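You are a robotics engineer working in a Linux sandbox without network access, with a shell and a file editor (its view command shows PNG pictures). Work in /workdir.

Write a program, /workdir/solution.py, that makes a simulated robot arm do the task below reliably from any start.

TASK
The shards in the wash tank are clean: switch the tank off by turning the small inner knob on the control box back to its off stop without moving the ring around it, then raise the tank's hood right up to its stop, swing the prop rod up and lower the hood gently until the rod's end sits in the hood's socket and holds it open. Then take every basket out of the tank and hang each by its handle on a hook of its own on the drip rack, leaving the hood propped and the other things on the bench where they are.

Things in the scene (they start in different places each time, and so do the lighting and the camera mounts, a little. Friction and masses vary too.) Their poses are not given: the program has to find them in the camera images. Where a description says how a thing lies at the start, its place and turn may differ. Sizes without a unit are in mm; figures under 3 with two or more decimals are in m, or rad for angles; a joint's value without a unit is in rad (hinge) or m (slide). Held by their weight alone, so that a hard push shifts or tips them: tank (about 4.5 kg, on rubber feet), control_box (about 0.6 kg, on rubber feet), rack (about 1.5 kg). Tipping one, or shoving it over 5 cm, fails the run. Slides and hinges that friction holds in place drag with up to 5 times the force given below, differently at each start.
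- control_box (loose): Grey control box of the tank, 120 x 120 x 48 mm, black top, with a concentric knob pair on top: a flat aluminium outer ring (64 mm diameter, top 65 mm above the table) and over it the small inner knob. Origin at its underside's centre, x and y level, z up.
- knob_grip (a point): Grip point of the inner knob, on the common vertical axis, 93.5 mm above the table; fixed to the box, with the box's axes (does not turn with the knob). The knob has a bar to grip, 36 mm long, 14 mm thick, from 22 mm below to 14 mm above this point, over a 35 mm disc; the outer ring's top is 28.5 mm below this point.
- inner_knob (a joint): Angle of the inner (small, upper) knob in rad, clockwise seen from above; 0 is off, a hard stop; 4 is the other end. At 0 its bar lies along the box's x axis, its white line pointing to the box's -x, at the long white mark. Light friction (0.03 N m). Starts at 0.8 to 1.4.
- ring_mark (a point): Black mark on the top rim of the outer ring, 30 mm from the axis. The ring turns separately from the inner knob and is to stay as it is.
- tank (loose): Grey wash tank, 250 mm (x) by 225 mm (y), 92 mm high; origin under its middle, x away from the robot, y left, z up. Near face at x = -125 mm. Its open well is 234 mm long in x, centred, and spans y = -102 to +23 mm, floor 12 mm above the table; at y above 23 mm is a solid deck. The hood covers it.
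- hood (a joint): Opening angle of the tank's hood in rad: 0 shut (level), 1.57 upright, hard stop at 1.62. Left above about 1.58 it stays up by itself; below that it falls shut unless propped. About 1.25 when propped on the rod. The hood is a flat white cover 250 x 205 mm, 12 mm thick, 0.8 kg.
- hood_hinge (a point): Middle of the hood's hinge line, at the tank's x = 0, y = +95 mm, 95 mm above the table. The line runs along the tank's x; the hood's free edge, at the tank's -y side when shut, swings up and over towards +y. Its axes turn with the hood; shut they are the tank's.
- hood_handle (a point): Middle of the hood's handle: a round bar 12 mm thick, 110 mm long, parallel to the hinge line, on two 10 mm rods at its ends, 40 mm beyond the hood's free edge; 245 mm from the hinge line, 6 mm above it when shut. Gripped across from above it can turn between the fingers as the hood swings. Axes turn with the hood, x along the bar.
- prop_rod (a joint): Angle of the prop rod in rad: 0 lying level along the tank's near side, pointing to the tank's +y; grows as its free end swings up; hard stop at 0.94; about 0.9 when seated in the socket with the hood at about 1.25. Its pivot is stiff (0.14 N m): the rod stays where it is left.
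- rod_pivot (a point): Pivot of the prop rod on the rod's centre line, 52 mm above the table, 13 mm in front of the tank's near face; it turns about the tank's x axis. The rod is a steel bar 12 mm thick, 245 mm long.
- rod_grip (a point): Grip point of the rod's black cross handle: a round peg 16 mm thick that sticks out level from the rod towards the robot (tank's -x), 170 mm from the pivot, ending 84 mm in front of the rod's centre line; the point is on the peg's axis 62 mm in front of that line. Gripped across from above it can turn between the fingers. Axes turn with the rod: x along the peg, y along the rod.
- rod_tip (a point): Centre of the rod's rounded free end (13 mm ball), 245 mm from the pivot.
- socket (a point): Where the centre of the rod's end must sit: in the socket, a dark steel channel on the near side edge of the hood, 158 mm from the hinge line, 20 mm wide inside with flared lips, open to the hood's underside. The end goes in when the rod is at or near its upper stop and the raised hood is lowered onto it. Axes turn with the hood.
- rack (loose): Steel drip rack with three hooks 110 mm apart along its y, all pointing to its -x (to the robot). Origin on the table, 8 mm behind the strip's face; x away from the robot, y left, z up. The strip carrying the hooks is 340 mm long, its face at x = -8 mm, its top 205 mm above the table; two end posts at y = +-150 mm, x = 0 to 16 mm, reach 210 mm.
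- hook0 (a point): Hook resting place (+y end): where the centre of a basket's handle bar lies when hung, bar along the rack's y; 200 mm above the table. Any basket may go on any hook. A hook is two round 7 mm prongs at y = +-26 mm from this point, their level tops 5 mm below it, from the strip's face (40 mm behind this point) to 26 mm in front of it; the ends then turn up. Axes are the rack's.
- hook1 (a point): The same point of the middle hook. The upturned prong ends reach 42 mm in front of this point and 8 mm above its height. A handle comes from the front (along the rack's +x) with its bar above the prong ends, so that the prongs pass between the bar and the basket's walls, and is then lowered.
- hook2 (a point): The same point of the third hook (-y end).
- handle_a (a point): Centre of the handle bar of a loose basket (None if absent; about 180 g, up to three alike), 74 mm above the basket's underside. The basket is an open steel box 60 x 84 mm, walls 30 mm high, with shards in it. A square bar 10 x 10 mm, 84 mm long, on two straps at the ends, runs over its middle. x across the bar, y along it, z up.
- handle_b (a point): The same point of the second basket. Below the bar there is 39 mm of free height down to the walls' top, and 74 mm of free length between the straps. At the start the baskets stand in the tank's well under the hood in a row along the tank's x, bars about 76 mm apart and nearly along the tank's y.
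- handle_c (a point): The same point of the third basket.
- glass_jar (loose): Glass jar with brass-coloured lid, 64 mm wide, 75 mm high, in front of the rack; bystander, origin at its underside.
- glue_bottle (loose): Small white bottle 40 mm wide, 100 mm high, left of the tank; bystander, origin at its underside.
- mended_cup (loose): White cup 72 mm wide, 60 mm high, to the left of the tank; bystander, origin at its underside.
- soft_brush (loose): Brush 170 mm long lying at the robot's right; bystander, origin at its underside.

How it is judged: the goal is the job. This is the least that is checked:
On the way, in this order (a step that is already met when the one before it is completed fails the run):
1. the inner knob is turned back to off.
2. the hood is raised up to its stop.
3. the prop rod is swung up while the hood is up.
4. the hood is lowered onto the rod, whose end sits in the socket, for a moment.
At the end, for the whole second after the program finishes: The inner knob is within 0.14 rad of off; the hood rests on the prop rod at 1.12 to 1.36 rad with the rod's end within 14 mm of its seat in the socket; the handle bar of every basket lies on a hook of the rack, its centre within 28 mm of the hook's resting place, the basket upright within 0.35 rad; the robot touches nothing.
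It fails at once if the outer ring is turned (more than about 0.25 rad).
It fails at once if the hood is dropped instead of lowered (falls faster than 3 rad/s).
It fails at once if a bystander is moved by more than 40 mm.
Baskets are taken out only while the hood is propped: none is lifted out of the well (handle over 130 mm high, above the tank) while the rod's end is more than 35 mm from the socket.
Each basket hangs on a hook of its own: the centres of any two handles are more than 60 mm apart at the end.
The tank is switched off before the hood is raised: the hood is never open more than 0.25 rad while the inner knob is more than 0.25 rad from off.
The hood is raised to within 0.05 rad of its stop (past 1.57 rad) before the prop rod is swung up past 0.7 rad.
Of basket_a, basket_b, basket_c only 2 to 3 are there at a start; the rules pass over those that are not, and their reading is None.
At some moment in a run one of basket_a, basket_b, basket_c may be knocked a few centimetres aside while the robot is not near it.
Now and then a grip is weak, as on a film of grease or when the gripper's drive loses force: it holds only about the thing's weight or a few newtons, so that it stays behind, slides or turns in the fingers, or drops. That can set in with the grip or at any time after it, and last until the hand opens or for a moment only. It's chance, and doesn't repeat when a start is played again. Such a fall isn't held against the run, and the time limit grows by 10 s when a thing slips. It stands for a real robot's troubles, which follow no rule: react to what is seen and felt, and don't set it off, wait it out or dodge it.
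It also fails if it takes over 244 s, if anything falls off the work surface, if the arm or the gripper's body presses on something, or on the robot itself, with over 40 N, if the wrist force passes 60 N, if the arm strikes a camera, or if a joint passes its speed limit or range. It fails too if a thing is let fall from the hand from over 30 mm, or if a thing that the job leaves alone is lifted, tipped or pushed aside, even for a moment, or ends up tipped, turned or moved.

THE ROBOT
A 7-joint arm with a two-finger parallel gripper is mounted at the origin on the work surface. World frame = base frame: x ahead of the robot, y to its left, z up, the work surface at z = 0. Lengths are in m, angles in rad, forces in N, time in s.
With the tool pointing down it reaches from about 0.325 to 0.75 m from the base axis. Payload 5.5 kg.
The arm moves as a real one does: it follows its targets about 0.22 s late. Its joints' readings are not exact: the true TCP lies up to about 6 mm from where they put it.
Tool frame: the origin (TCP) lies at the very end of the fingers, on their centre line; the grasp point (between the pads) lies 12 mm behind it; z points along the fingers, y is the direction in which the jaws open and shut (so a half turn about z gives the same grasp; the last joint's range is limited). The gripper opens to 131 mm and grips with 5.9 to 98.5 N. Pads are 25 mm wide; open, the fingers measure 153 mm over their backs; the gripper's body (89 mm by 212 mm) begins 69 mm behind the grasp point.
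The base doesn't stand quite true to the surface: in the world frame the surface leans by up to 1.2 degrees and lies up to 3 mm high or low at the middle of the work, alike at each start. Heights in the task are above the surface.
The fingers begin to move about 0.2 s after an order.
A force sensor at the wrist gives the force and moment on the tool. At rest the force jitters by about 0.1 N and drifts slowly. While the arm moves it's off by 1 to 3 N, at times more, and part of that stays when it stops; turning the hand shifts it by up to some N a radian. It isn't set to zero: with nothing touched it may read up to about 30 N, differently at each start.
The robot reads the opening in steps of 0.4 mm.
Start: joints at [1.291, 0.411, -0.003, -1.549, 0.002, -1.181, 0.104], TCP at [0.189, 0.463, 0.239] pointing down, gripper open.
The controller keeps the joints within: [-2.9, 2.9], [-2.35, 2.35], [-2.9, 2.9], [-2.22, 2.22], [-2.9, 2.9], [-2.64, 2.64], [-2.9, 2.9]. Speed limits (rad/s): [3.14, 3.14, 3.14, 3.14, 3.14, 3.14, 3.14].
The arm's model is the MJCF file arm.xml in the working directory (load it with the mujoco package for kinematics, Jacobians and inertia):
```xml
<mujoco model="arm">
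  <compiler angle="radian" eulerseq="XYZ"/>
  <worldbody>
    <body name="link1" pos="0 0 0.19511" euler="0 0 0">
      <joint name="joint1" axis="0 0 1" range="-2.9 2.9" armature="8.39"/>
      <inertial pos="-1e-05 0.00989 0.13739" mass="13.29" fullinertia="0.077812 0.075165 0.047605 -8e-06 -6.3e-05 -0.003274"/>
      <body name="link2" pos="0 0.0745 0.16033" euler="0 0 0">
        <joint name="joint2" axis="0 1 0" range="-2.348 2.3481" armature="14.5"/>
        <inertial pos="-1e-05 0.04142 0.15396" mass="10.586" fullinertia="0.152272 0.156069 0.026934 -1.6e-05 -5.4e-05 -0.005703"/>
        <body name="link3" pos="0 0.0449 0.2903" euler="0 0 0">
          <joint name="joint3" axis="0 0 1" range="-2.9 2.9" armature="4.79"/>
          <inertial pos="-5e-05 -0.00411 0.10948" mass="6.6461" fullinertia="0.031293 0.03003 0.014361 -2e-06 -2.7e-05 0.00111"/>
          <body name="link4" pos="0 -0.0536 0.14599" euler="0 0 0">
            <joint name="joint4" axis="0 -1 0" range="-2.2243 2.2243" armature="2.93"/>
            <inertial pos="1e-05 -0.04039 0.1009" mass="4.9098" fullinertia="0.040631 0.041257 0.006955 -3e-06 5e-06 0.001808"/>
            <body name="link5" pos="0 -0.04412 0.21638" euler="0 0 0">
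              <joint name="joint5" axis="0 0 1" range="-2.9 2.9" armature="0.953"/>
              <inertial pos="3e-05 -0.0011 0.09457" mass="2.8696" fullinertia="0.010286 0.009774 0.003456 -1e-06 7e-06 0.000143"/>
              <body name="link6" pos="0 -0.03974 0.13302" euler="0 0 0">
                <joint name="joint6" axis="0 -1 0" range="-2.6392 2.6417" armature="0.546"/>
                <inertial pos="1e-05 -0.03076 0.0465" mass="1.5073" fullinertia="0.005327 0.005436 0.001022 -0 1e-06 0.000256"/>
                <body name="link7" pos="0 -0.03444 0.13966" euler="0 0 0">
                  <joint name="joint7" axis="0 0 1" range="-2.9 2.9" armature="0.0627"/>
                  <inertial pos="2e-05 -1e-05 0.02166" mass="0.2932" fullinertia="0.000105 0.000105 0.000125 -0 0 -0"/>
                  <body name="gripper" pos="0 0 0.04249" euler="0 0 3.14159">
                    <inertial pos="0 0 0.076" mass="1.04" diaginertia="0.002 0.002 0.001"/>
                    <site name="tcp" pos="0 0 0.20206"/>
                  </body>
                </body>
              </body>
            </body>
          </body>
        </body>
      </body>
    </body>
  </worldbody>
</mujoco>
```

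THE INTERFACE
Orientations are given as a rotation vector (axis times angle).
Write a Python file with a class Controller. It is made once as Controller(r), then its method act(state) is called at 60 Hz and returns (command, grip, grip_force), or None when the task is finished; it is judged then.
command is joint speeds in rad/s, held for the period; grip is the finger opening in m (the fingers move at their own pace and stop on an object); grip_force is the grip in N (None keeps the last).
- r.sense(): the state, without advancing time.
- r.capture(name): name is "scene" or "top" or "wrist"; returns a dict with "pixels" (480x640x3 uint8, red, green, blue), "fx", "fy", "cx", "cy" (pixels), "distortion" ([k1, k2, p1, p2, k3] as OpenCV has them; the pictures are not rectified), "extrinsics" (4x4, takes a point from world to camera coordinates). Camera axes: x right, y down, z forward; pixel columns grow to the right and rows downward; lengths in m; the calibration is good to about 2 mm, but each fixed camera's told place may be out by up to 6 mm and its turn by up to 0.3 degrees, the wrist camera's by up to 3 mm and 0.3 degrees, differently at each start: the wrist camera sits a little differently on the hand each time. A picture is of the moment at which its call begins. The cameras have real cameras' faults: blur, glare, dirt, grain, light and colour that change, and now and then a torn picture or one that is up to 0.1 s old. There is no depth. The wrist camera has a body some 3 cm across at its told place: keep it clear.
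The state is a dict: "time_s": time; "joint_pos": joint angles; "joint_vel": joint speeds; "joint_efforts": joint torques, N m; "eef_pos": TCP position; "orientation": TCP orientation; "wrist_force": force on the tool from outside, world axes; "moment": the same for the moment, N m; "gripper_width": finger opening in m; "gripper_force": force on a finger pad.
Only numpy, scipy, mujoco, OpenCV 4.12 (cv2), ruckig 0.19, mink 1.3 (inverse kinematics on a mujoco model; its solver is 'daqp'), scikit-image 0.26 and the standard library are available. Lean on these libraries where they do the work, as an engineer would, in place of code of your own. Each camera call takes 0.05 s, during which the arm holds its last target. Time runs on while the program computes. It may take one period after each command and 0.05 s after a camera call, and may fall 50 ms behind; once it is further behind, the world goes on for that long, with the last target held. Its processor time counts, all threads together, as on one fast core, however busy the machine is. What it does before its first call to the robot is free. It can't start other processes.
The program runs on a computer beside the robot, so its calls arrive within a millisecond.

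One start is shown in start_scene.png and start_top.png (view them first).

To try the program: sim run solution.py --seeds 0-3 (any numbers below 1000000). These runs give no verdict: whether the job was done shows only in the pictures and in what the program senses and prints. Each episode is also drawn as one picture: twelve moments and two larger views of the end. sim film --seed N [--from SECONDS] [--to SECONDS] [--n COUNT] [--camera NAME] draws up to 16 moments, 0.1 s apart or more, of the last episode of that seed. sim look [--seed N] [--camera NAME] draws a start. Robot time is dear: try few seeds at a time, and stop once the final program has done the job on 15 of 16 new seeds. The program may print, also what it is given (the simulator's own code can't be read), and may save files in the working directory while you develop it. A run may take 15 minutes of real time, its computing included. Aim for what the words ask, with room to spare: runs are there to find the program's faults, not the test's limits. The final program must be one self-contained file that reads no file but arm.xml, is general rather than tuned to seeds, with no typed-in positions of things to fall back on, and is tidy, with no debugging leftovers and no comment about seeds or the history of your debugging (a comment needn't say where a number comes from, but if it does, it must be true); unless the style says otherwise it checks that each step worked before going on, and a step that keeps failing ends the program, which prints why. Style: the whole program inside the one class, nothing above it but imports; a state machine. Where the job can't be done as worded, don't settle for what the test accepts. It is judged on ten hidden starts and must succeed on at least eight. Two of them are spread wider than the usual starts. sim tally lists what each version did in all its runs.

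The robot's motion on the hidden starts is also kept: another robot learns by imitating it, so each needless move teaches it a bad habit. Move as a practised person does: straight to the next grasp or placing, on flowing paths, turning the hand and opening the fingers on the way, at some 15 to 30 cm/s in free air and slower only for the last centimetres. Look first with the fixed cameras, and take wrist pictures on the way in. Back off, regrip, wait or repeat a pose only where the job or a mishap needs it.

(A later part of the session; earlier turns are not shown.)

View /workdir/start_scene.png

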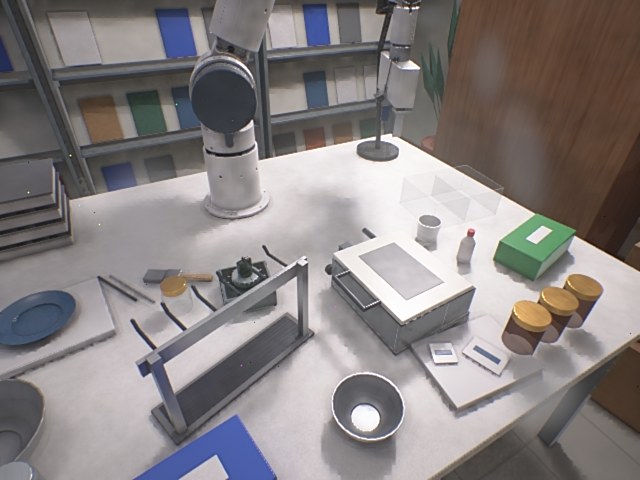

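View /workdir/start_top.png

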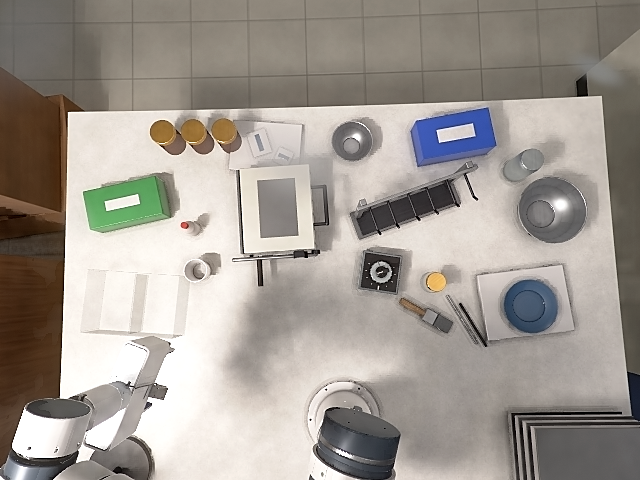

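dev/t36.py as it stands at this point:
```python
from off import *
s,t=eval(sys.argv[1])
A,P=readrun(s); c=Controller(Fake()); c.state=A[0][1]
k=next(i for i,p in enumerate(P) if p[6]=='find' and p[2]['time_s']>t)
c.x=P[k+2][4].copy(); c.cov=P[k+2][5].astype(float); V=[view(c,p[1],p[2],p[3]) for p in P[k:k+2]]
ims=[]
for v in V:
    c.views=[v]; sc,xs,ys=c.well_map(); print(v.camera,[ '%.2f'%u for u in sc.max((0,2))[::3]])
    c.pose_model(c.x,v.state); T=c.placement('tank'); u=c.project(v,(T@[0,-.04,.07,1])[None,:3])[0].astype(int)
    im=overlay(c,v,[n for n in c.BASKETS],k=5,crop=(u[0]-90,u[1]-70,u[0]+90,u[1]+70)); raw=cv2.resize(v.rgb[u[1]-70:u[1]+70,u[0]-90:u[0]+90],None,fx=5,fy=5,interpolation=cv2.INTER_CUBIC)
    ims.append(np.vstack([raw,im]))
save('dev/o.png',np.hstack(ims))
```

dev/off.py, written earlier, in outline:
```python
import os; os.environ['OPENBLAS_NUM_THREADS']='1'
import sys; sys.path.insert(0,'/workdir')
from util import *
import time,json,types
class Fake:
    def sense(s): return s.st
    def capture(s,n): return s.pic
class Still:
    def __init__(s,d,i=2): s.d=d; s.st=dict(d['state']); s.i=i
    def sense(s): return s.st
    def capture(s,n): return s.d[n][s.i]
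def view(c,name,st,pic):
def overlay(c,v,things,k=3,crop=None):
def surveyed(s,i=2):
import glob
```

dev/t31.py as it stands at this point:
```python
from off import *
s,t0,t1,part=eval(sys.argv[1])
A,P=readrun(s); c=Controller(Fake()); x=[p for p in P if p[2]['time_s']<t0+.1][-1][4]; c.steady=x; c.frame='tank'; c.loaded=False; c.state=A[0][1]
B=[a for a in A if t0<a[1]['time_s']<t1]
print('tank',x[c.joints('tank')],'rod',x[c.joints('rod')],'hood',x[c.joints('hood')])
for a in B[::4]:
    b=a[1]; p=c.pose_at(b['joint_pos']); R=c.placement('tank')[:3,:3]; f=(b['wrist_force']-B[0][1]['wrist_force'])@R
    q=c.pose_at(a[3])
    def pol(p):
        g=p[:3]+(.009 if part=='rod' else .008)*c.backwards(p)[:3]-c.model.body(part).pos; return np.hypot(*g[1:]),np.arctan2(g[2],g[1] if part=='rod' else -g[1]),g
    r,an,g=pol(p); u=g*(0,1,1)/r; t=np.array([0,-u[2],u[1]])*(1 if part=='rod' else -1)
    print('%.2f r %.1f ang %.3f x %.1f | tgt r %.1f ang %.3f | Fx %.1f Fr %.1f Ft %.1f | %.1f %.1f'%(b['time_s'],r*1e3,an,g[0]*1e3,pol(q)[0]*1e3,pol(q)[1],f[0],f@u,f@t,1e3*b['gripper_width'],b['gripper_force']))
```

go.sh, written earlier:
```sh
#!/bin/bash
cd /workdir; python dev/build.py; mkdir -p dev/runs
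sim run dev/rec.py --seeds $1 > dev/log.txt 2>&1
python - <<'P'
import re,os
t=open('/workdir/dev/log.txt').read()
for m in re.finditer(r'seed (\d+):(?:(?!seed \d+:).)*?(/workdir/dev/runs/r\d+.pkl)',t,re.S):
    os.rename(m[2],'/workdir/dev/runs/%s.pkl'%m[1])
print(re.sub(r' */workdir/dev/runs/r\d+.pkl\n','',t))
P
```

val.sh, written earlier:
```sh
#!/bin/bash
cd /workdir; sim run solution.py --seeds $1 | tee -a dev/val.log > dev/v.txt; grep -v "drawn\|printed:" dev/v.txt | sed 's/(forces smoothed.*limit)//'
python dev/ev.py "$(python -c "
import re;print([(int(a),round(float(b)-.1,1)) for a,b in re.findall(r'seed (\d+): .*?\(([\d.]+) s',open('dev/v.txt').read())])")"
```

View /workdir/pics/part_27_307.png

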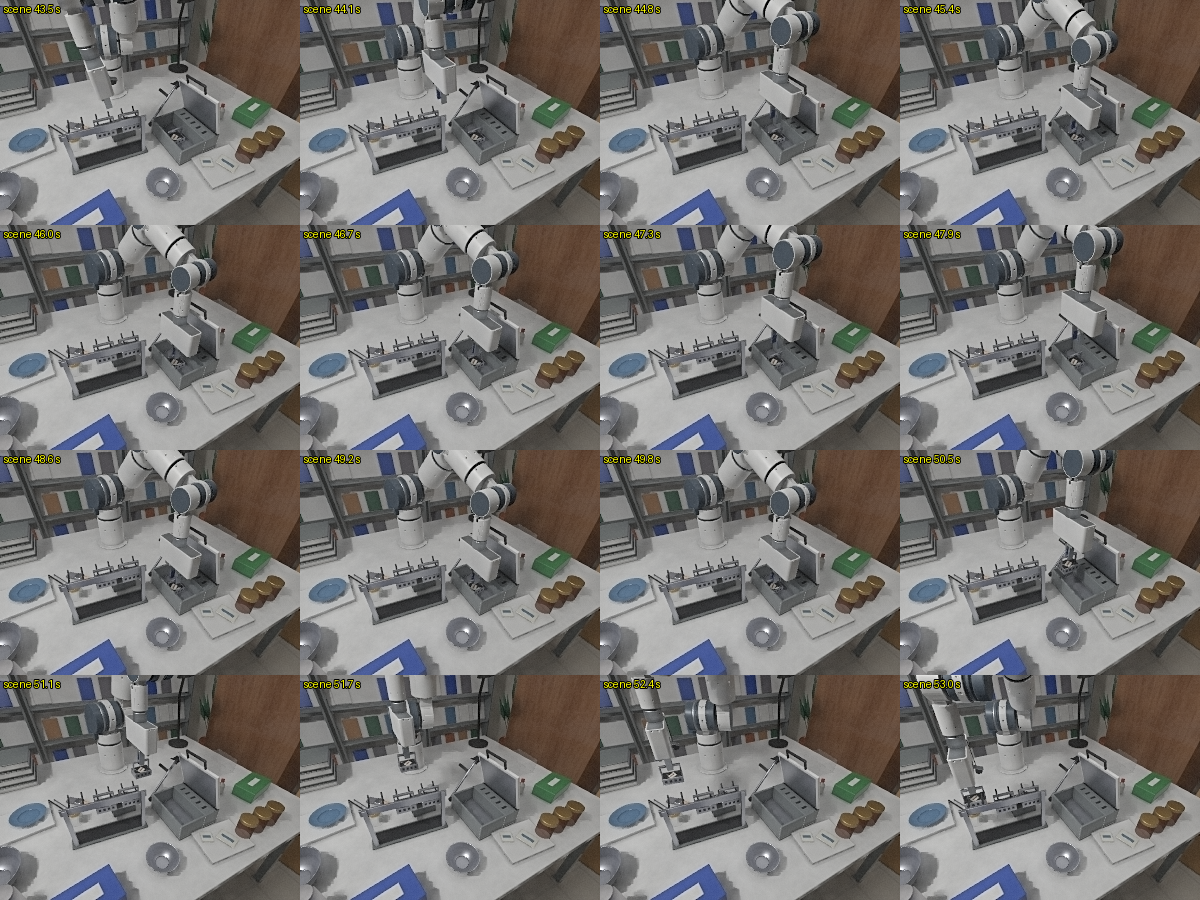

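```bash
cd /workdir; dev/val.sh 308-311
```

View /workdir/dev/o.png

```text
seed 308: ran (42.02 s, 1.0 s of it while the program computed)
  peaks : {'wrist_N': 17.02, 'joint_speed': 0.5}
    The job is done.
seed 309: ran (43.34 s, 1.21 s of it while the program computed)
  peaks : {'wrist_N': 22.52, 'joint_speed': 0.4}
    33.6 s, pick: the basket was moved
    The job is done.
seed 310: ran (50.5 s, 1.02 s of it while the program computed)
  peaks : {'wrist_N': 17.78, 'joint_speed': 0.5}
    The job is done.
seed 311: ran (46.23 s, 1.19 s of it while the program computed)
  peaks : {'wrist_N': 13.26, 'joint_speed': 0.44}
    18.0 s, raise rod: the rod is not up
    34.6 s, check: too few baskets were found in the well
    35.7 s, check: too few baskets were found in the well
    The job is done.
4 run
```

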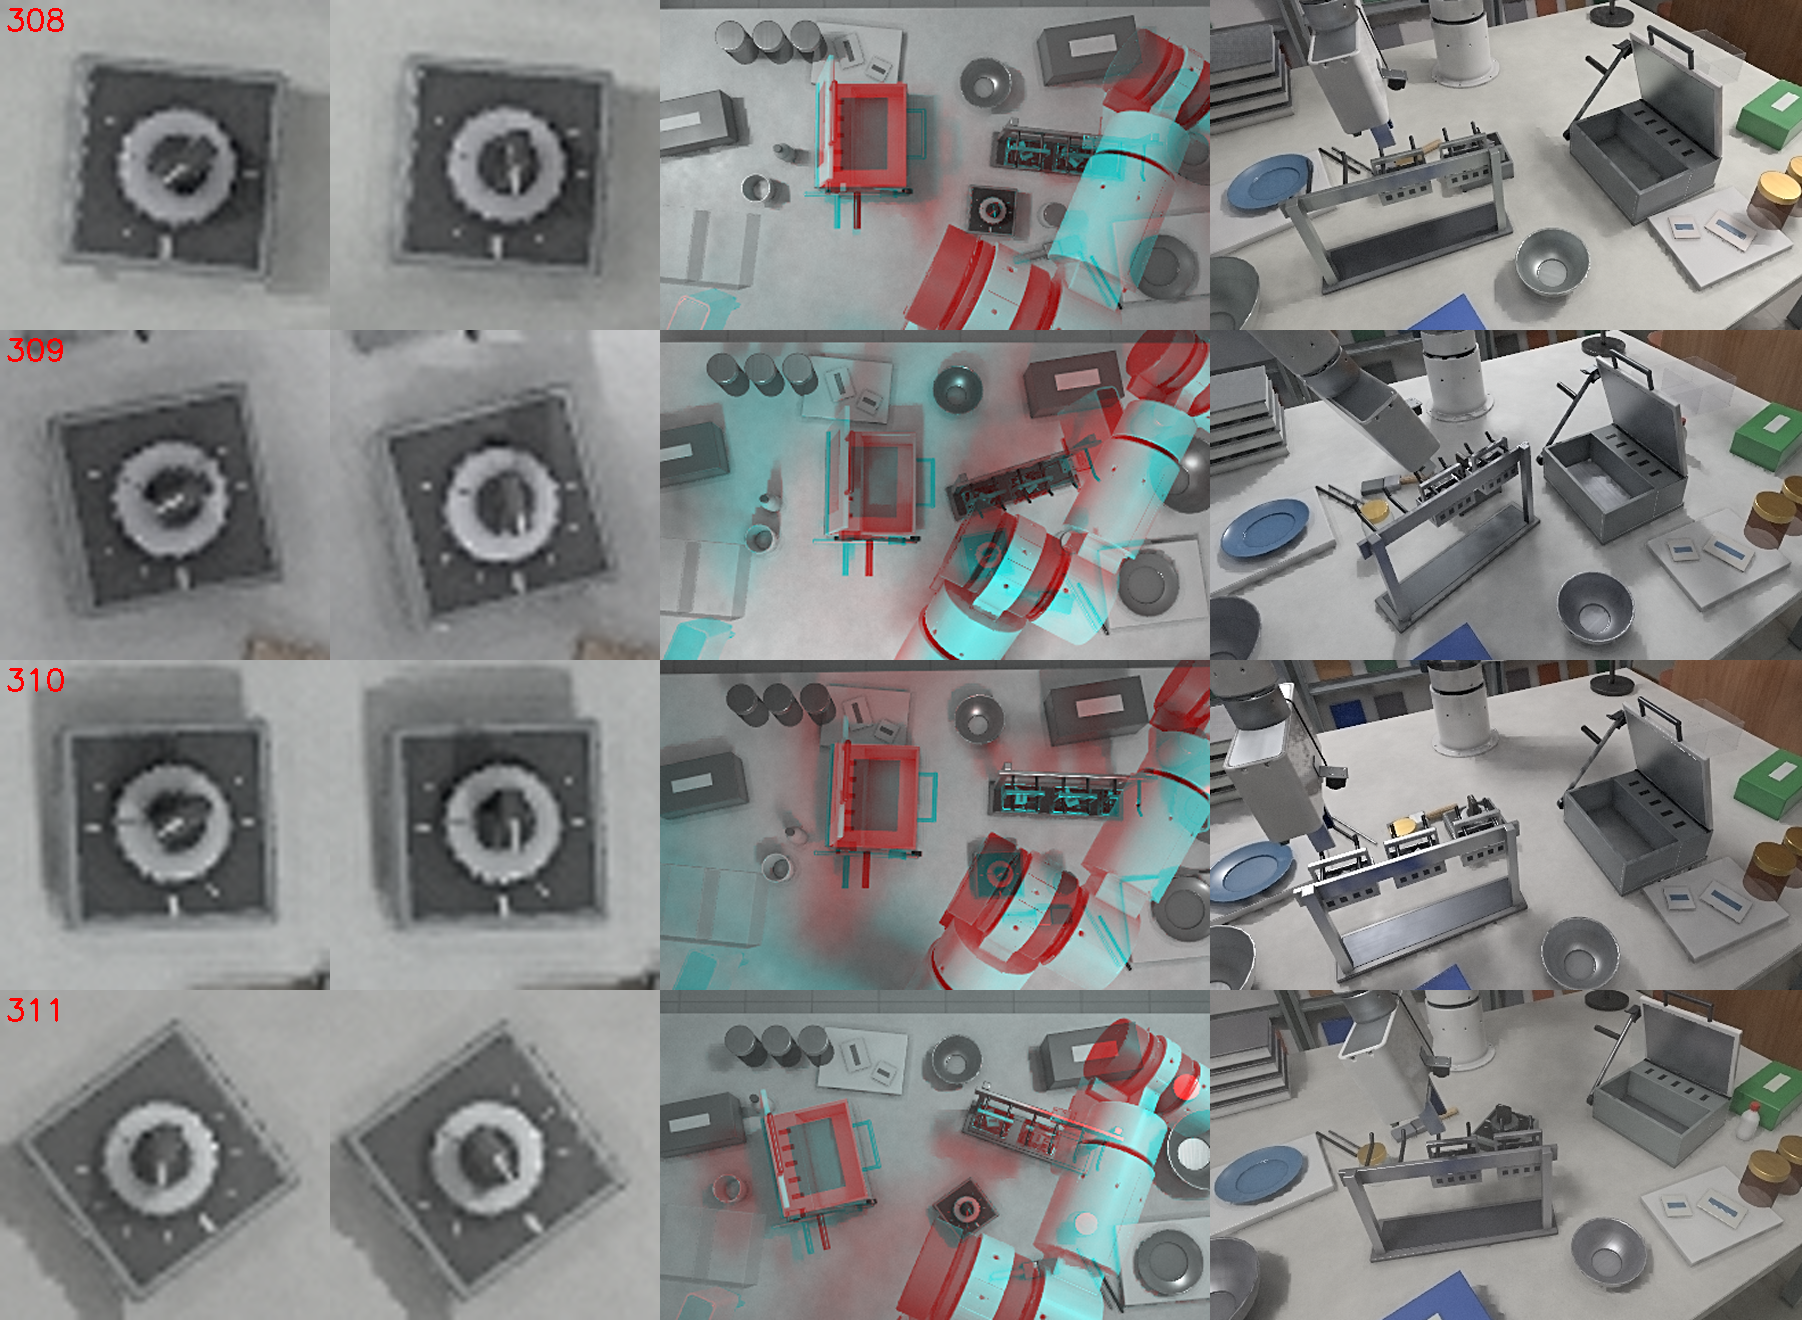

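```bash
cd /workdir/dev; ./go.sh 311; python t36.py "311,31"
```

View /workdir/dev/o.png

```text
seed 311: ran (47.32 s, 1.05 s of it while the program computed)
  peaks (forces smoothed over 0.04 s; joint_speed as a share of its limit): {'wrist_N': 15.6, 'joint_speed': 0.44}
  printed:
    [ 0.    -0.     0.095 -0.9    0.    -0.   ]
    [0.0 switch off] knob stop 0.001 0.0 0.74 [0.    0.001 0.   ]
    [ 0.001 -0.15   0.093  0.     0.    -0.1  ]
    [6.4 raise hood] hood stop 1.627
    [12.6 raise rod] rod None 0.875 1.623
    18.1 s, raise rod: the rod is not up
    [18.1 raise rod] rod stop 0.884 1.623
    20.8 s, raise rod: the rod is not up
    [20.8 raise rod] rod stop 0.891 1.623
    [22.2 prop hood] prop stop
    [27.0 find] propped 1.236 0.910
    (0.56 -0.006 -0.026 0.00) next 0.33
    [-0.    -0.002 -0.003 -1.571  0.     0.25 ]
    [27.1 pick] [30.6 hang] hang (0, 3.141592653589793) stop [-0.047  0.109  0.201  3.14   0.001  0.002] [-0.    -0.002  0.003  0.     0.     0.245]
    hangs 0 0.94
    [34.7 find] propped 1.228 0.915
    next 0.24
    [34.8 check] hangs 0 0.77
    35.8 s, check: too few baskets were found in the well
    [35.7 find] propped 1.233 0.916
    next 0.29
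    [35.8 check] hangs 0 0.79
    36.8 s, check: too few baskets were found in the well
    [36.7 find] propped 1.226 0.919
    (0.31 -0.088 -0.060 0.00) next 0.10
    [-0.    -0.002 -0.003 -1.571  0.     0.3  ]
    [36.8 pick] [40.2 hang] hang (1, 3.141592653589793) stop [-0.047 -0.001  0.199  3.141  0.002  0.002] [ 0.    -0.003  0.001  0.     0.     0.296]
    hangs 1 0.76
    [44.5 find] propped 1.235 0.912
    next 0.10
    [44.6 check] hangs 0 0.75
    hangs 1 0.81
    [45.6 done] The job is done.
seed 311 drawn, picture: /workdir/pics/film_116_311.png
1 run

scene ['0.15', '0.26', '0.15', '0.12', '0.07', '0.10', '0.11', '0.14', '0.06', '0.04', '0.08', '0.09', '0.05', '0.06', '0.12', '0.05', '0.06', '0.06', '0.06', '0.05', '0.06', '0.05', '0.07', '0.07', '0.05', '0.07', '0.09', '0.16', '0.09', '0.04', '0.02']
top ['0.31', '0.16', '0.06', '0.12', '0.12', '0.19', '0.21', '0.14', '0.13', '0.13', '0.14', '0.14', '0.14', '0.12', '0.12', '0.10', '0.10', '0.11', '0.11', '0.11', '0.12', '0.12', '0.11', '0.10', '0.11', '0.11', '0.13', '0.14', '0.09', '0.07', '0.10']
```

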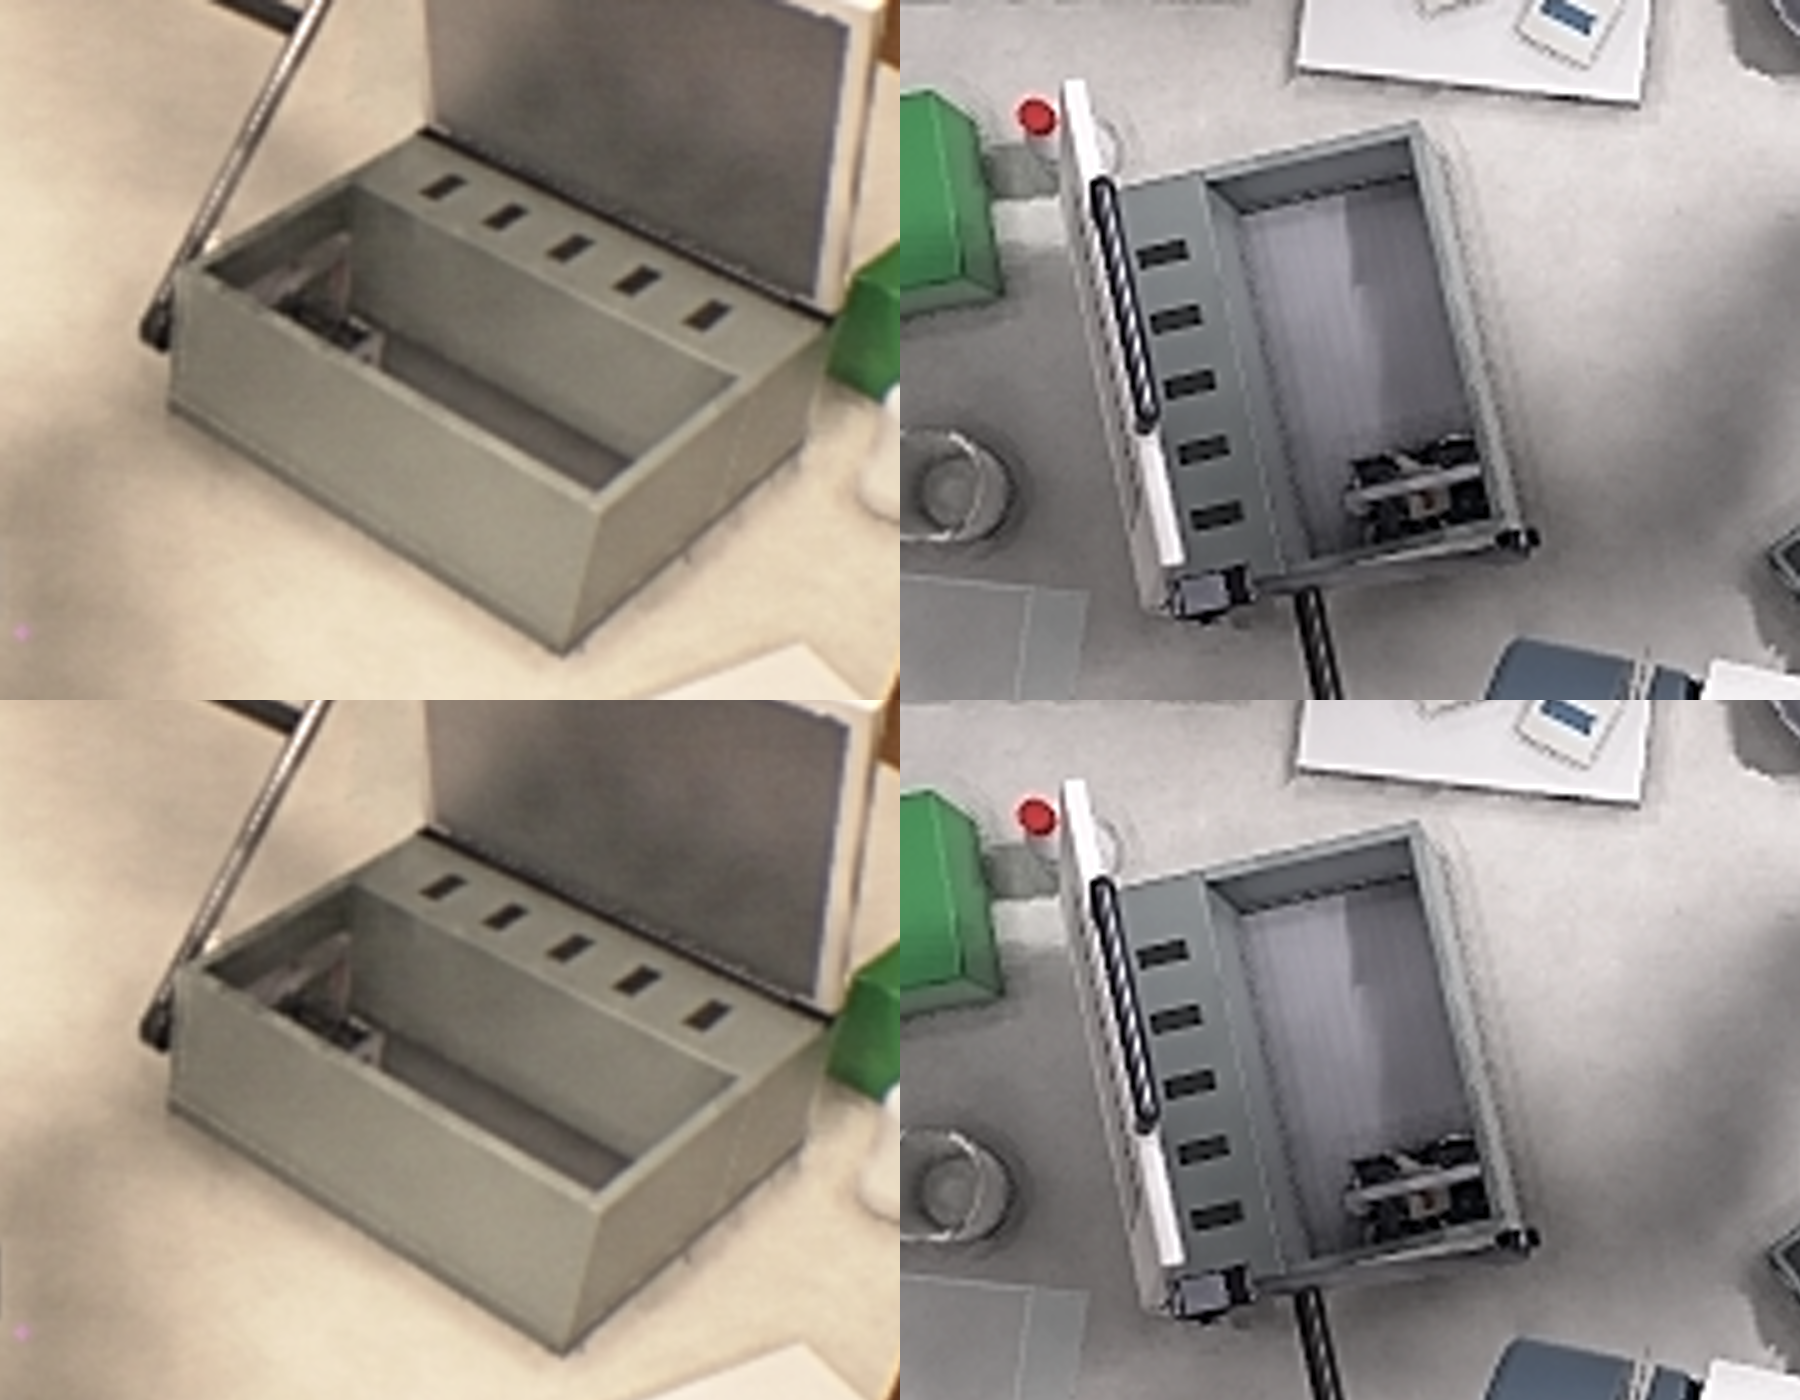

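```bash
cd /workdir/dev && cat > t38.py <<'E'
from off import *
from scipy.ndimage import gaussian_filter
def peaks(sc,xs,ys,n=4):
    sc=sc.copy(); o=[]
    for _ in range(n):
        k,i,j=np.unravel_index(sc.argmax(),sc.shape); o.append((sc.max(),xs[i],ys[j])); sc[:,np.abs(xs-xs[i])<.055]=0
    return o
c=Controller(Fake()); R=[]
for s in sorted(os.listdir('dev/runs')):
  if not s.isdigit(): continue
  A,P=readrun(s); c.state=A[0][1]
  for k,(p,q) in enumerate(zip(P[:-2],P[1:-1])):
    if (p[1],q[1])!=('scene','top') or p[6]!='find' or p[4].shape!=c.x.shape: continue
    c.x=P[k+2][4].copy(); c.cov=P[k+2][5].astype(float); c.views=[view(c,u[1],u[2],u[3]) for u in (p,q)]
    for n in c.BASKETS: c.park(n)
    sc,xs,ys=c.well_map(); pk=peaks(sc,xs,ys,3)
    v=c.views[1]; c.pose_model(c.x,v.state); o=''
    for w,x,y in pk:
        if w<=0: continue
        pts=c.plane('tank',x+np.arange(-10,11)*.002,y+np.arange(-14,15)*.002,.04)
        vis=c.in_sight(c.placement('top')[:3,3],pts.reshape(-1,3)).reshape(pts.shape[:2])
        g=np.log(c.sample(v,v.grey,pts)+.1); m=np.hypot(*np.gradient(g))
        o+=' (%.2f x%4.0f y%3.0f vis%.1f med%.3f mean%.3f)'%(w,x*1e3,y*1e3,vis.mean(),np.median(m[vis]) if vis.any() else 0,m[vis].mean() if vis.any() else 0)
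    print('%4s %4.1f'%(s,p[2]['time_s']),o)
E
python t38.py
```

```bash
cd /workdir/dev && python t31.py "311,15.6,22.3,'rod'" | awk 'NR%2==1'
```

```text
 100 24.3  (0.58 x  36 y-22 vis0.6 med0.202 mean0.254) (0.52 x -76 y-34 vis1.0 med0.171 mean0.214) (0.13 x -20 y-20 vis1.0 med0.038 mean0.041)
 100 31.8  (0.53 x  34 y-18 vis1.0 med0.185 mean0.215) (0.18 x -68 y-64 vis1.0 med0.021 mean0.026) (0.10 x  90 y-22 vis1.0 med0.032 mean0.035)
 100 39.3  (0.17 x -68 y-64 vis1.0 med0.022 mean0.027) (0.16 x  58 y-64 vis1.0 med0.014 mean0.015) (0.11 x   2 y-64 vis1.0 med0.014 mean0.017)
 101 24.0  (0.70 x  -2 y-40 vis1.0 med0.159 mean0.204) (0.63 x  74 y-40 vis0.1 med0.557 mean0.523) (0.57 x -78 y-48 vis1.0 med0.150 mean0.204)
 101 31.4  (0.68 x  74 y-40 vis1.0 med0.151 mean0.196) (0.65 x  -2 y-40 vis1.0 med0.149 mean0.195) (0.16 x -60 y-14 vis1.0 med0.015 mean0.019)
 101 39.0  (0.61 x  -2 y-40 vis1.0 med0.148 mean0.195) (0.18 x  58 y-50 vis1.0 med0.016 mean0.025) (0.17 x -90 y-46 vis1.0 med0.016 mean0.024)
 101 47.3  (0.12 x -90 y-48 vis1.0 med0.017 mean0.021) (0.10 x  48 y-54 vis1.0 med0.011 mean0.012) (0.09 x -28 y-16 vis1.0 med0.009 mean0.013)
 102 23.9  (0.43 x  82 y-26 vis0.0 med0.366 mean0.366) (0.41 x -76 y-46 vis1.0 med0.178 mean0.202) (0.12 x  14 y-14 vis1.0 med0.007 mean0.011)
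 102 32.7  (0.48 x  84 y-24 vis1.0 med0.174 mean0.194) (0.13 x  28 y-14 vis1.0 med0.017 mean0.025) (0.11 x -36 y-14 vis1.0 med0.006 mean0.009)
 102 42.7  (0.13 x  68 y-14 vis1.0 med0.008 mean0.012) (0.10 x -24 y-14 vis1.0 med0.006 mean0.009) (0.10 x -90 y-42 vis1.0 med0.011 mean0.022)
 103 25.1  (0.64 x  74 y-46 vis0.1 med0.325 mean0.332) (0.55 x  14 y-64 vis1.0 med0.157 mean0.188) (0.55 x -80 y-46 vis1.0 med0.149 mean0.180)
 103 32.9  (0.70 x  74 y-48 vis1.0 med0.158 mean0.188) (0.59 x  14 y-64 vis1.0 med0.164 mean0.195) (0.18 x -74 y-64 vis1.0 med0.007 mean0.009)
 103 40.5  (0.63 x   6 y-64 vis1.0 med0.164 mean0.197) (0.15 x  88 y-64 vis1.0 med0.014 mean0.025) (0.15 x -66 y-64 vis1.0 med0.007 mean0.009)
 103 48.4  (0.18 x  44 y-64 vis1.0 med0.006 mean0.007) (0.17 x -38 y-64 vis1.0 med0.011 mean0.017)
 104 26.7  (0.56 x  74 y-42 vis0.2 med0.257 mean0.271) (0.36 x -34 y-56 vis1.0 med0.169 mean0.206) (0.15 x -90 y-36 vis1.0 med0.023 mean0.029)
 104 28.3  (0.57 x  74 y-42 vis0.0 med0.000 mean0.000) (0.32 x -34 y-58 vis0.8 med0.139 mean0.165) (0.11 x -90 y-36 vis1.0 med0.020 mean0.025)
 104 37.0  (0.36 x -34 y-56 vis1.0 med0.169 mean0.198) (0.14 x  40 y-46 vis1.0 med0.008 mean0.010) (0.13 x -90 y-36 vis1.0 med0.020 mean0.023)
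 104 40.2  (0.21 x -38 y-36 vis0.0 med0.000 mean0.000) (0.18 x  26 y-60 vis0.0 med0.000 mean0.000) (0.10 x  82 y-14 vis0.0 med0.000 mean0.000)
 104 41.2  (0.34 x -36 y-58 vis0.0 med0.000 mean0.000) (0.19 x  26 y-62 vis0.0 med0.000 mean0.000) (0.11 x  84 y-20 vis0.0 med0.000 mean0.000)
 104 47.9  (0.10 x -88 y-36 vis1.0 med0.011 mean0.012) (0.09 x  72 y-36 vis1.0 med0.009 mean0.010) (0.07 x  -8 y-48 vis1.0 med0.007 mean0.007)
  12 25.4  (0.66 x  20 y-40 vis1.0 med0.176 mean0.229) (0.64 x -50 y-42 vis1.0 med0.179 mean0.217) (0.51 x  80 y-44 vis0.2 med0.274 mean0.305)
  12 30.1  (0.60 x -56 y-40 vis0.0 med0.000 mean0.000) (0.54 x  18 y-38 vis0.0 med0.000 mean0.000) (0.54 x  80 y-44 vis0.0 med0.000 mean0.000)
  12 34.4  (0.66 x  82 y-44 vis1.0 med0.191 mean0.222) (0.63 x  20 y-40 vis1.0 med0.170 mean0.228) (0.08 x -38 y-46 vis1.0 med0.028 mean0.029)
  12 36.3  (0.66 x  80 y-44 vis1.0 med0.184 mean0.203) (0.63 x  20 y-40 vis1.0 med0.175 mean0.231) (0.08 x -36 y-30 vis1.0 med0.029 mean0.035)
  12 38.2  (0.65 x  82 y-44 vis1.0 med0.187 mean0.223) (0.63 x  20 y-40 vis1.0 med0.176 mean0.233) (0.11 x -40 y-42 vis1.0 med0.026 mean0.028)
  15 24.0  (0.72 x  -2 y-24 vis1.0 med0.140 mean0.174) (0.58 x  74 y-44 vis0.2 med0.226 mean0.250) (0.15 x -80 y-18 vis1.0 med0.005 mean0.007)
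  15 31.9  (0.43 x  82 y-58 vis1.0 med0.166 mean0.195) (0.16 x  26 y-20 vis1.0 med0.009 mean0.031) (0.14 x -82 y-18 vis1.0 med0.007 mean0.008)
  15 40.1  (0.13 x  64 y-16 vis1.0 med0.006 mean0.007) (0.13 x -82 y-18 vis1.0 med0.007 mean0.008) (0.09 x -22 y-16 vis1.0 med0.005 mean0.007)
  18 25.9  (0.64 x -78 y-32 vis1.0 med0.148 mean0.184) (0.60 x -20 y-58 vis1.0 med0.133 mean0.170) (0.55 x  72 y-30 vis0.0 med0.000 mean0.000)
  18 26.1  (0.64 x -78 y-32 vis1.0 med0.147 mean0.182) (0.60 x -20 y-58 vis1.0 med0.140 mean0.175) (0.56 x  72 y-30 vis0.0 med0.000 mean0.000)
  18 26.2  (0.65 x -78 y-32 vis1.0 med0.146 mean0.183) (0.60 x -20 y-58 vis1.0 med0.136 mean0.174) (0.56 x  72 y-30 vis0.0 med0.000 mean0.000)
   2 24.7  (0.58 x  74 y-38 vis0.2 med0.238 mean0.226) (0.55 x -78 y-34 vis1.0 med0.149 mean0.193) (0.51 x   2 y-34 vis1.0 med0.161 mean0.194)
   2 32.4  (0.63 x  74 y-38 vis1.0 med0.181 mean0.216) (0.54 x   4 y-32 vis1.0 med0.140 mean0.177) (0.21 x -54 y-14 vis1.0 med0.046 mean0.056)
   2 40.4  (0.63 x  74 y-38 vis1.0 med0.175 mean0.210) (0.14 x -42 y-14 vis1.0 med0.029 mean0.035) (0.12 x  16 y-24 vis1.0 med0.035 mean0.046)
   2 49.1  (0.18 x  72 y-18 vis1.0 med0.041 mean0.044) (0.12 x -66 y-36 vis1.0 med0.023 mean0.026) (0.08 x  -8 y-14 vis1.0 med0.027 mean0.035)
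  20 26.6  (0.69 x   4 y-50 vis1.0 med0.142 mean0.183) (0.55 x -78 y-50 vis1.0 med0.163 mean0.203) (0.20 x  68 y-48 vis0.0 med0.000 mean0.000)
  20 34.2  (0.61 x   4 y-50 vis1.0 med0.147 mean0.183) (0.20 x -62 y-42 vis1.0 med0.018 mean0.025) (0.17 x  64 y-52 vis1.0 med0.021 mean0.028)
  20 41.8  (0.14 x -84 y-38 vis1.0 med0.018 mean0.021) (0.12 x  68 y-26 vis1.0 med0.004 mean0.005) (0.11 x -14 y-36 vis1.0 med0.008 mean0.008)
 209 25.3  (0.51 x   2 y-42 vis1.0 med0.184 mean0.225) (0.45 x -80 y-38 vis1.0 med0.197 mean0.228) (0.14 x  64 y-60 vis0.7 med0.051 mean0.069)
 209 30.0  (0.49 x   2 y-42 vis0.8 med0.167 mean0.206) (0.39 x -80 y-34 vis0.5 med0.172 mean0.193) (0.12 x  64 y-62 vis0.8 med0.044 mean0.067)
 209 36.5  (0.50 x   2 y-42 vis1.0 med0.185 mean0.226) (0.16 x -72 y-58 vis1.0 med0.008 mean0.030) (0.13 x  64 y-50 vis1.0 med0.034 mean0.053)
 209 45.1  (0.15 x -82 y-56 vis1.0 med0.007 mean0.008) (0.12 x  48 y-50 vis1.0 med0.006 mean0.028) (0.09 x -26 y-60 vis1.0 med0.006 mean0.008)
  22 25.4  (0.64 x   0 y-46 vis1.0 med0.147 mean0.191) (0.57 x -76 y-28 vis1.0 med0.136 mean0.175) (0.33 x  62 y-60 vis0.3 med0.043 mean0.068)
  22 32.9  (0.58 x   0 y-46 vis1.0 med0.142 mean0.184) (0.21 x  62 y-44 vis1.0 med0.017 mean0.040) (0.16 x -70 y-64 vis1.0 med0.014 mean0.019)
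  22 40.0  (0.16 x   6 y-64 vis1.0 med0.018 mean0.021) (0.15 x -66 y-64 vis1.0 med0.019 mean0.020) (0.09 x  62 y-16 vis1.0 med0.033 mean0.045)
  22 41.1  (0.16 x -66 y-64 vis1.0 med0.016 mean0.017) (0.16 x  12 y-64 vis1.0 med0.014 mean0.016) (0.05 x  68 y-28 vis1.0 med0.028 mean0.048)
  22 42.2  (0.15 x  54 y-64 vis1.0 med0.016 mean0.040) (0.14 x -64 y-64 vis1.0 med0.014 mean0.015) (0.14 x  -6 y-64 vis1.0 med0.018 mean0.021)
  22 43.2  (0.16 x  14 y-64 vis1.0 med0.016 mean0.017) (0.15 x -64 y-64 vis1.0 med0.018 mean0.020) (0.07 x  90 y-44 vis1.0 med0.038 mean0.049)
 234 23.8  (0.60 x  -6 y-26 vis1.0 med0.203 mean0.235) (0.56 x -80 y-34 vis1.0 med0.176 mean0.218) (0.55 x  80 y-40 vis0.0 med0.000 mean0.000)
 234 23.9  (0.59 x  -6 y-26 vis1.0 med0.203 mean0.235) (0.57 x  78 y-40 vis0.0 med0.000 mean0.000) (0.55 x -80 y-34 vis1.0 med0.178 mean0.219)
 234 24.1  (0.59 x  -6 y-26 vis1.0 med0.205 mean0.235) (0.57 x  80 y-40 vis0.0 med0.000 mean0.000) (0.56 x -80 y-34 vis1.0 med0.180 mean0.221)
 246 24.8  (0.72 x -72 y-36 vis1.0 med0.207 mean0.249) (0.67 x   0 y-36 vis1.0 med0.171 mean0.207) (0.22 x  56 y-46 vis0.6 med0.050 mean0.073)
 246 32.5  (0.59 x   0 y-36 vis1.0 med0.187 mean0.207) (0.19 x -76 y-64 vis1.0 med0.041 mean0.048) (0.19 x  62 y-42 vis1.0 med0.042 mean0.046)
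 246 40.4  (0.22 x  60 y-54 vis1.0 med0.035 mean0.038) (0.18 x -72 y-50 vis1.0 med0.031 mean0.042) (0.16 x -14 y-46 vis1.0 med0.033 mean0.036)
   3 25.1  (0.66 x  72 y-24 vis0.0 med0.000 mean0.000) (0.61 x -76 y-36 vis1.0 med0.154 mean0.178) (0.58 x  -2 y-34 vis1.0 med0.142 mean0.178)
   3 30.0  (0.61 x   0 y-36 vis0.4 med0.081 mean0.085) (0.58 x -80 y-32 vis0.4 med0.069 mean0.077) (0.54 x  70 y-18 vis0.9 med0.164 mean0.192)
   3 34.4  (0.59 x  -2 y-34 vis1.0 med0.142 mean0.173) (0.59 x  70 y-18 vis1.0 med0.173 mean0.216) (0.13 x -72 y-44 vis1.0 med0.010 mean0.011)
   3 36.5  (0.59 x  70 y-18 vis1.0 med0.172 mean0.219) (0.58 x  -2 y-34 vis1.0 med0.147 mean0.177) (0.11 x -68 y-44 vis1.0 med0.011 mean0.012)
   3 39.1  (0.60 x   0 y-38 vis0.0 med0.000 mean0.000) (0.56 x  70 y-18 vis1.0 med0.141 mean0.170) (0.11 x -64 y-16 vis0.0 med0.000 mean0.000)
 311 27.1  (0.55 x  -6 y-26 vis1.0 med0.138 mean0.169) (0.33 x -78 y-48 vis1.0 med0.146 mean0.180) (0.15 x  60 y-44 vis0.9 med0.013 mean0.028)
 311 34.8  (0.24 x -88 y-60 vis1.0 med0.140 mean0.172) (0.12 x  72 y-14 vis1.0 med0.007 mean0.012) (0.09 x -22 y-42 vis1.0 med0.009 mean0.014)
 311 35.8  (0.29 x -88 y-60 vis1.0 med0.140 mean0.171) (0.10 x -24 y-40 vis1.0 med0.007 mean0.015) (0.09 x  72 y-14 vis1.0 med0.007 mean0.012)
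 311 36.8  (0.32 x -88 y-60 vis1.0 med0.153 mean0.187) (0.10 x  -4 y-14 vis1.0 med0.006 mean0.010) (0.09 x  60 y-14 vis1.0 med0.007 mean0.012)
 311 44.6  (0.10 x  70 y-14 vis1.0 med0.009 mean0.013) (0.10 x -90 y-44 vis1.0 med0.013 mean0.024) (0.08 x  -2 y-14 vis1.0 med0.006 mean0.010)
   8 25.2  (0.62 x   0 y-20 vis1.0 med0.153 mean0.197) (0.52 x -80 y-44 vis1.0 med0.129 mean0.183) (0.29 x  58 y-44 vis0.1 med0.191 mean0.190)
   8 30.1  (0.59 x  -2 y-16 vis1.0 med0.167 mean0.207) (0.53 x -78 y-46 vis0.4 med0.163 mean0.191) (0.24 x  64 y-64 vis0.5 med0.024 mean0.033)
   8 34.4  (0.60 x   2 y-20 vis1.0 med0.161 mean0.213) (0.22 x  60 y-34 vis1.0 med0.019 mean0.024) (0.21 x -60 y-36 vis1.0 med0.022 mean0.025)
   8 40.2  (0.60 x   2 y-20 vis1.0 med0.160 mean0.213) (0.21 x -58 y-36 vis1.0 med0.024 mean0.029) (0.19 x  60 y-14 vis1.0 med0.015 mean0.029)
   8 46.1  (0.13 x  90 y-14 vis1.0 med0.018 mean0.036) (0.12 x -62 y-54 vis1.0 med0.013 mean0.019) (0.09 x  34 y-14 vis1.0 med0.007 mean0.009)
   8 48.1  (0.11 x -62 y-54 vis1.0 med0.013 mean0.017) (0.11 x  36 y-14 vis1.0 med0.008 mean0.009)
   8 50.7  (0.14 x  60 y-16 vis1.0 med0.007 mean0.008) (0.12 x -60 y-52 vis0.0 med0.000 mean0.000) (0.09 x   4 y-14 vis0.6 med0.008 mean0.009)
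```

```text
tank [0.5722 0.3233 0.2324] rod [0.] hood [-1.6241]
15.68 r 171.1 ang 0.002 x -64.2 | tgt r 170.0 ang -0.000 | Fx 0.1 Fr 2.3 Ft 4.0 | 14.9 12.0
15.82 r 171.0 ang 0.002 x -64.2 | tgt r 170.1 ang 0.015 | Fx 0.6 Fr 5.4 Ft -1.1 | 14.9 12.0
15.95 r 171.0 ang 0.001 x -64.2 | tgt r 170.1 ang 0.055 | Fx 0.1 Fr 5.7 Ft 0.3 | 14.9 12.0
16.08 r 170.9 ang 0.007 x -64.3 | tgt r 170.1 ang 0.136 | Fx 4.8 Fr 7.6 Ft -5.0 | 14.9 12.0
16.22 r 170.5 ang 0.060 x -64.5 | tgt r 170.0 ang 0.254 | Fx 7.0 Fr 7.8 Ft -5.4 | 14.9 12.0
16.35 r 170.1 ang 0.151 x -64.6 | tgt r 170.0 ang 0.388 | Fx 11.3 Fr 2.9 Ft -6.3 | 14.9 12.0
16.48 r 169.7 ang 0.270 x -64.6 | tgt r 169.9 ang 0.521 | Fx 10.5 Fr -0.3 Ft -5.9 | 14.9 12.0
16.62 r 169.4 ang 0.400 x -64.6 | tgt r 169.9 ang 0.648 | Fx 9.1 Fr 1.9 Ft -7.5 | 14.9 12.0
16.75 r 169.4 ang 0.529 x -64.6 | tgt r 169.8 ang 0.742 | Fx 8.7 Fr 1.5 Ft -6.0 | 14.9 12.3
16.88 r 169.4 ang 0.641 x -64.7 | tgt r 169.8 ang 0.804 | Fx 8.6 Fr 2.7 Ft -4.4 | 14.9 12.2
17.02 r 169.6 ang 0.723 x -64.7 | tgt r 169.8 ang 0.847 | Fx 8.0 Fr 3.9 Ft -4.8 | 15.3 12.1
17.15 r 169.8 ang 0.781 x -64.7 | tgt r 169.9 ang 0.876 | Fx 7.4 Fr 6.1 Ft -5.0 | 15.3 12.0
17.28 r 170.0 ang 0.821 x -64.7 | tgt r 170.0 ang 0.896 | Fx 6.6 Fr 6.8 Ft -5.1 | 15.3 12.0
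17.42 r 170.1 ang 0.848 x -64.7 | tgt r 170.2 ang 0.909 | Fx 6.8 Fr 6.7 Ft -5.2 | 15.7 12.0
17.55 r 170.2 ang 0.867 x -64.7 | tgt r 170.4 ang 0.918 | Fx 6.7 Fr 7.0 Ft -5.8 | 15.7 12.0
17.68 r 170.3 ang 0.880 x -64.7 | tgt r 170.6 ang 0.926 | Fx 7.4 Fr 6.4 Ft -5.3 | 15.7 12.0
17.82 r 170.3 ang 0.889 x -64.7 | tgt r 170.7 ang 0.932 | Fx 7.8 Fr 5.9 Ft -5.3 | 15.7 12.0
18.05 r 169.1 ang 0.904 x -66.8 | tgt r 170.7 ang 0.932 | Fx -0.4 Fr -0.7 Ft -1.5 | 20.7 0.0
18.18 r 168.5 ang 0.913 x -67.5 | tgt r 172.8 ang 0.949 | Fx -0.6 Fr -0.5 Ft 0.3 | 39.8 0.0
18.32 r 170.1 ang 0.930 x -66.1 | tgt r 182.6 ang 1.017 | Fx 0.6 Fr 0.0 Ft 0.4 | 41.7 0.0
18.50 r 179.8 ang 1.005 x -65.2 | tgt r 203.3 ang 1.096 | Fx 1.5 Fr -0.9 Ft -1.7 | 42.1 0.0
18.63 r 191.5 ang 1.082 x -63.1 | tgt r 213.9 ang 1.084 | Fx -0.2 Fr 0.7 Ft 2.7 | 42.1 0.0
18.82 r 208.0 ang 1.097 x -63.8 | tgt r 209.8 ang 1.033 | Fx 0.7 Fr -0.9 Ft 0.4 | 44.8 0.0
18.95 r 214.2 ang 1.070 x -63.1 | tgt r 195.9 ang 0.986 | Fx 0.0 Fr -0.7 Ft -0.5 | 46.0 0.0
19.13 r 203.6 ang 1.014 x -61.8 | tgt r 183.7 ang 0.941 | Fx 1.5 Fr 0.5 Ft -0.3 | 46.0 0.0
19.27 r 191.1 ang 0.977 x -63.3 | tgt r 178.1 ang 0.918 | Fx -0.7 Fr -0.0 Ft 0.4 | 46.0 0.0
19.40 r 182.6 ang 0.945 x -63.9 | tgt r 172.8 ang 0.894 | Fx -0.7 Fr -0.7 Ft 0.7 | 46.0 0.0
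19.53 r 176.5 ang 0.917 x -64.2 | tgt r 169.1 ang 0.876 | Fx 0.1 Fr -0.4 Ft 0.4 | 46.0 0.0
19.72 r 170.3 ang 0.887 x -64.9 | tgt r 169.1 ang 0.876 | Fx -0.4 Fr -0.7 Ft 0.3 | 46.0 0.0
19.90 r 169.2 ang 0.880 x -64.7 | tgt r 169.1 ang 0.876 | Fx 0.4 Fr -0.2 Ft 0.4 | 31.4 0.0
20.03 r 168.6 ang 0.881 x -64.8 | tgt r 169.1 ang 0.877 | Fx -0.1 Fr -0.7 Ft 2.4 | 14.9 11.8
20.17 r 168.6 ang 0.881 x -64.8 | tgt r 169.1 ang 0.893 | Fx 0.7 Fr -1.1 Ft 2.1 | 14.9 11.8
20.30 r 168.6 ang 0.880 x -64.8 | tgt r 169.1 ang 0.908 | Fx 0.2 Fr -0.7 Ft 2.2 | 14.9 11.8
20.43 r 168.5 ang 0.881 x -64.8 | tgt r 169.1 ang 0.923 | Fx -0.2 Fr 3.4 Ft -0.6 | 14.9 11.8
20.67 r 168.5 ang 0.895 x -64.8 | tgt r 168.5 ang 0.882 | Fx -1.1 Fr 4.4 Ft -1.3 | 14.9 12.0
20.80 r 167.7 ang 0.898 x -65.0 | tgt r 168.6 ang 0.882 | Fx 0.1 Fr -0.8 Ft 0.7 | 32.9 0.0
20.98 r 168.1 ang 0.896 x -64.6 | tgt r 169.5 ang 0.883 | Fx 0.2 Fr -0.4 Ft 0.2 | 41.7 0.0
21.17 r 168.9 ang 0.890 x -64.9 | tgt r 169.5 ang 0.883 | Fx -0.2 Fr -0.4 Ft 0.3 | 44.8 0.0
21.30 r 169.1 ang 0.888 x -64.9 | tgt r 169.5 ang 0.883 | Fx 0.1 Fr -0.1 Ft 0.1 | 20.7 0.0
21.43 r 168.6 ang 0.888 x -65.0 | tgt r 169.5 ang 0.885 | Fx 0.2 Fr -1.0 Ft 3.1 | 14.9 12.0
21.57 r 168.5 ang 0.888 x -65.0 | tgt r 169.5 ang 0.901 | Fx -0.2 Fr 0.5 Ft 3.2 | 14.9 11.9
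21.70 r 168.5 ang 0.888 x -65.1 | tgt r 169.5 ang 0.915 | Fx 0.1 Fr 0.4 Ft 3.0 | 14.9 12.0
21.83 r 168.4 ang 0.889 x -65.1 | tgt r 169.5 ang 0.929 | Fx 1.3 Fr 1.6 Ft -1.8 | 14.9 12.0
22.07 r 168.4 ang 0.902 x -65.1 | tgt r 168.4 ang 0.889 | Fx -0.1 Fr 1.6 Ft -2.0 | 14.9 12.0
22.20 r 168.1 ang 0.904 x -65.1 | tgt r 168.8 ang 0.891 | Fx 0.2 Fr -0.6 Ft -0.1 | 35.6 0.0
```

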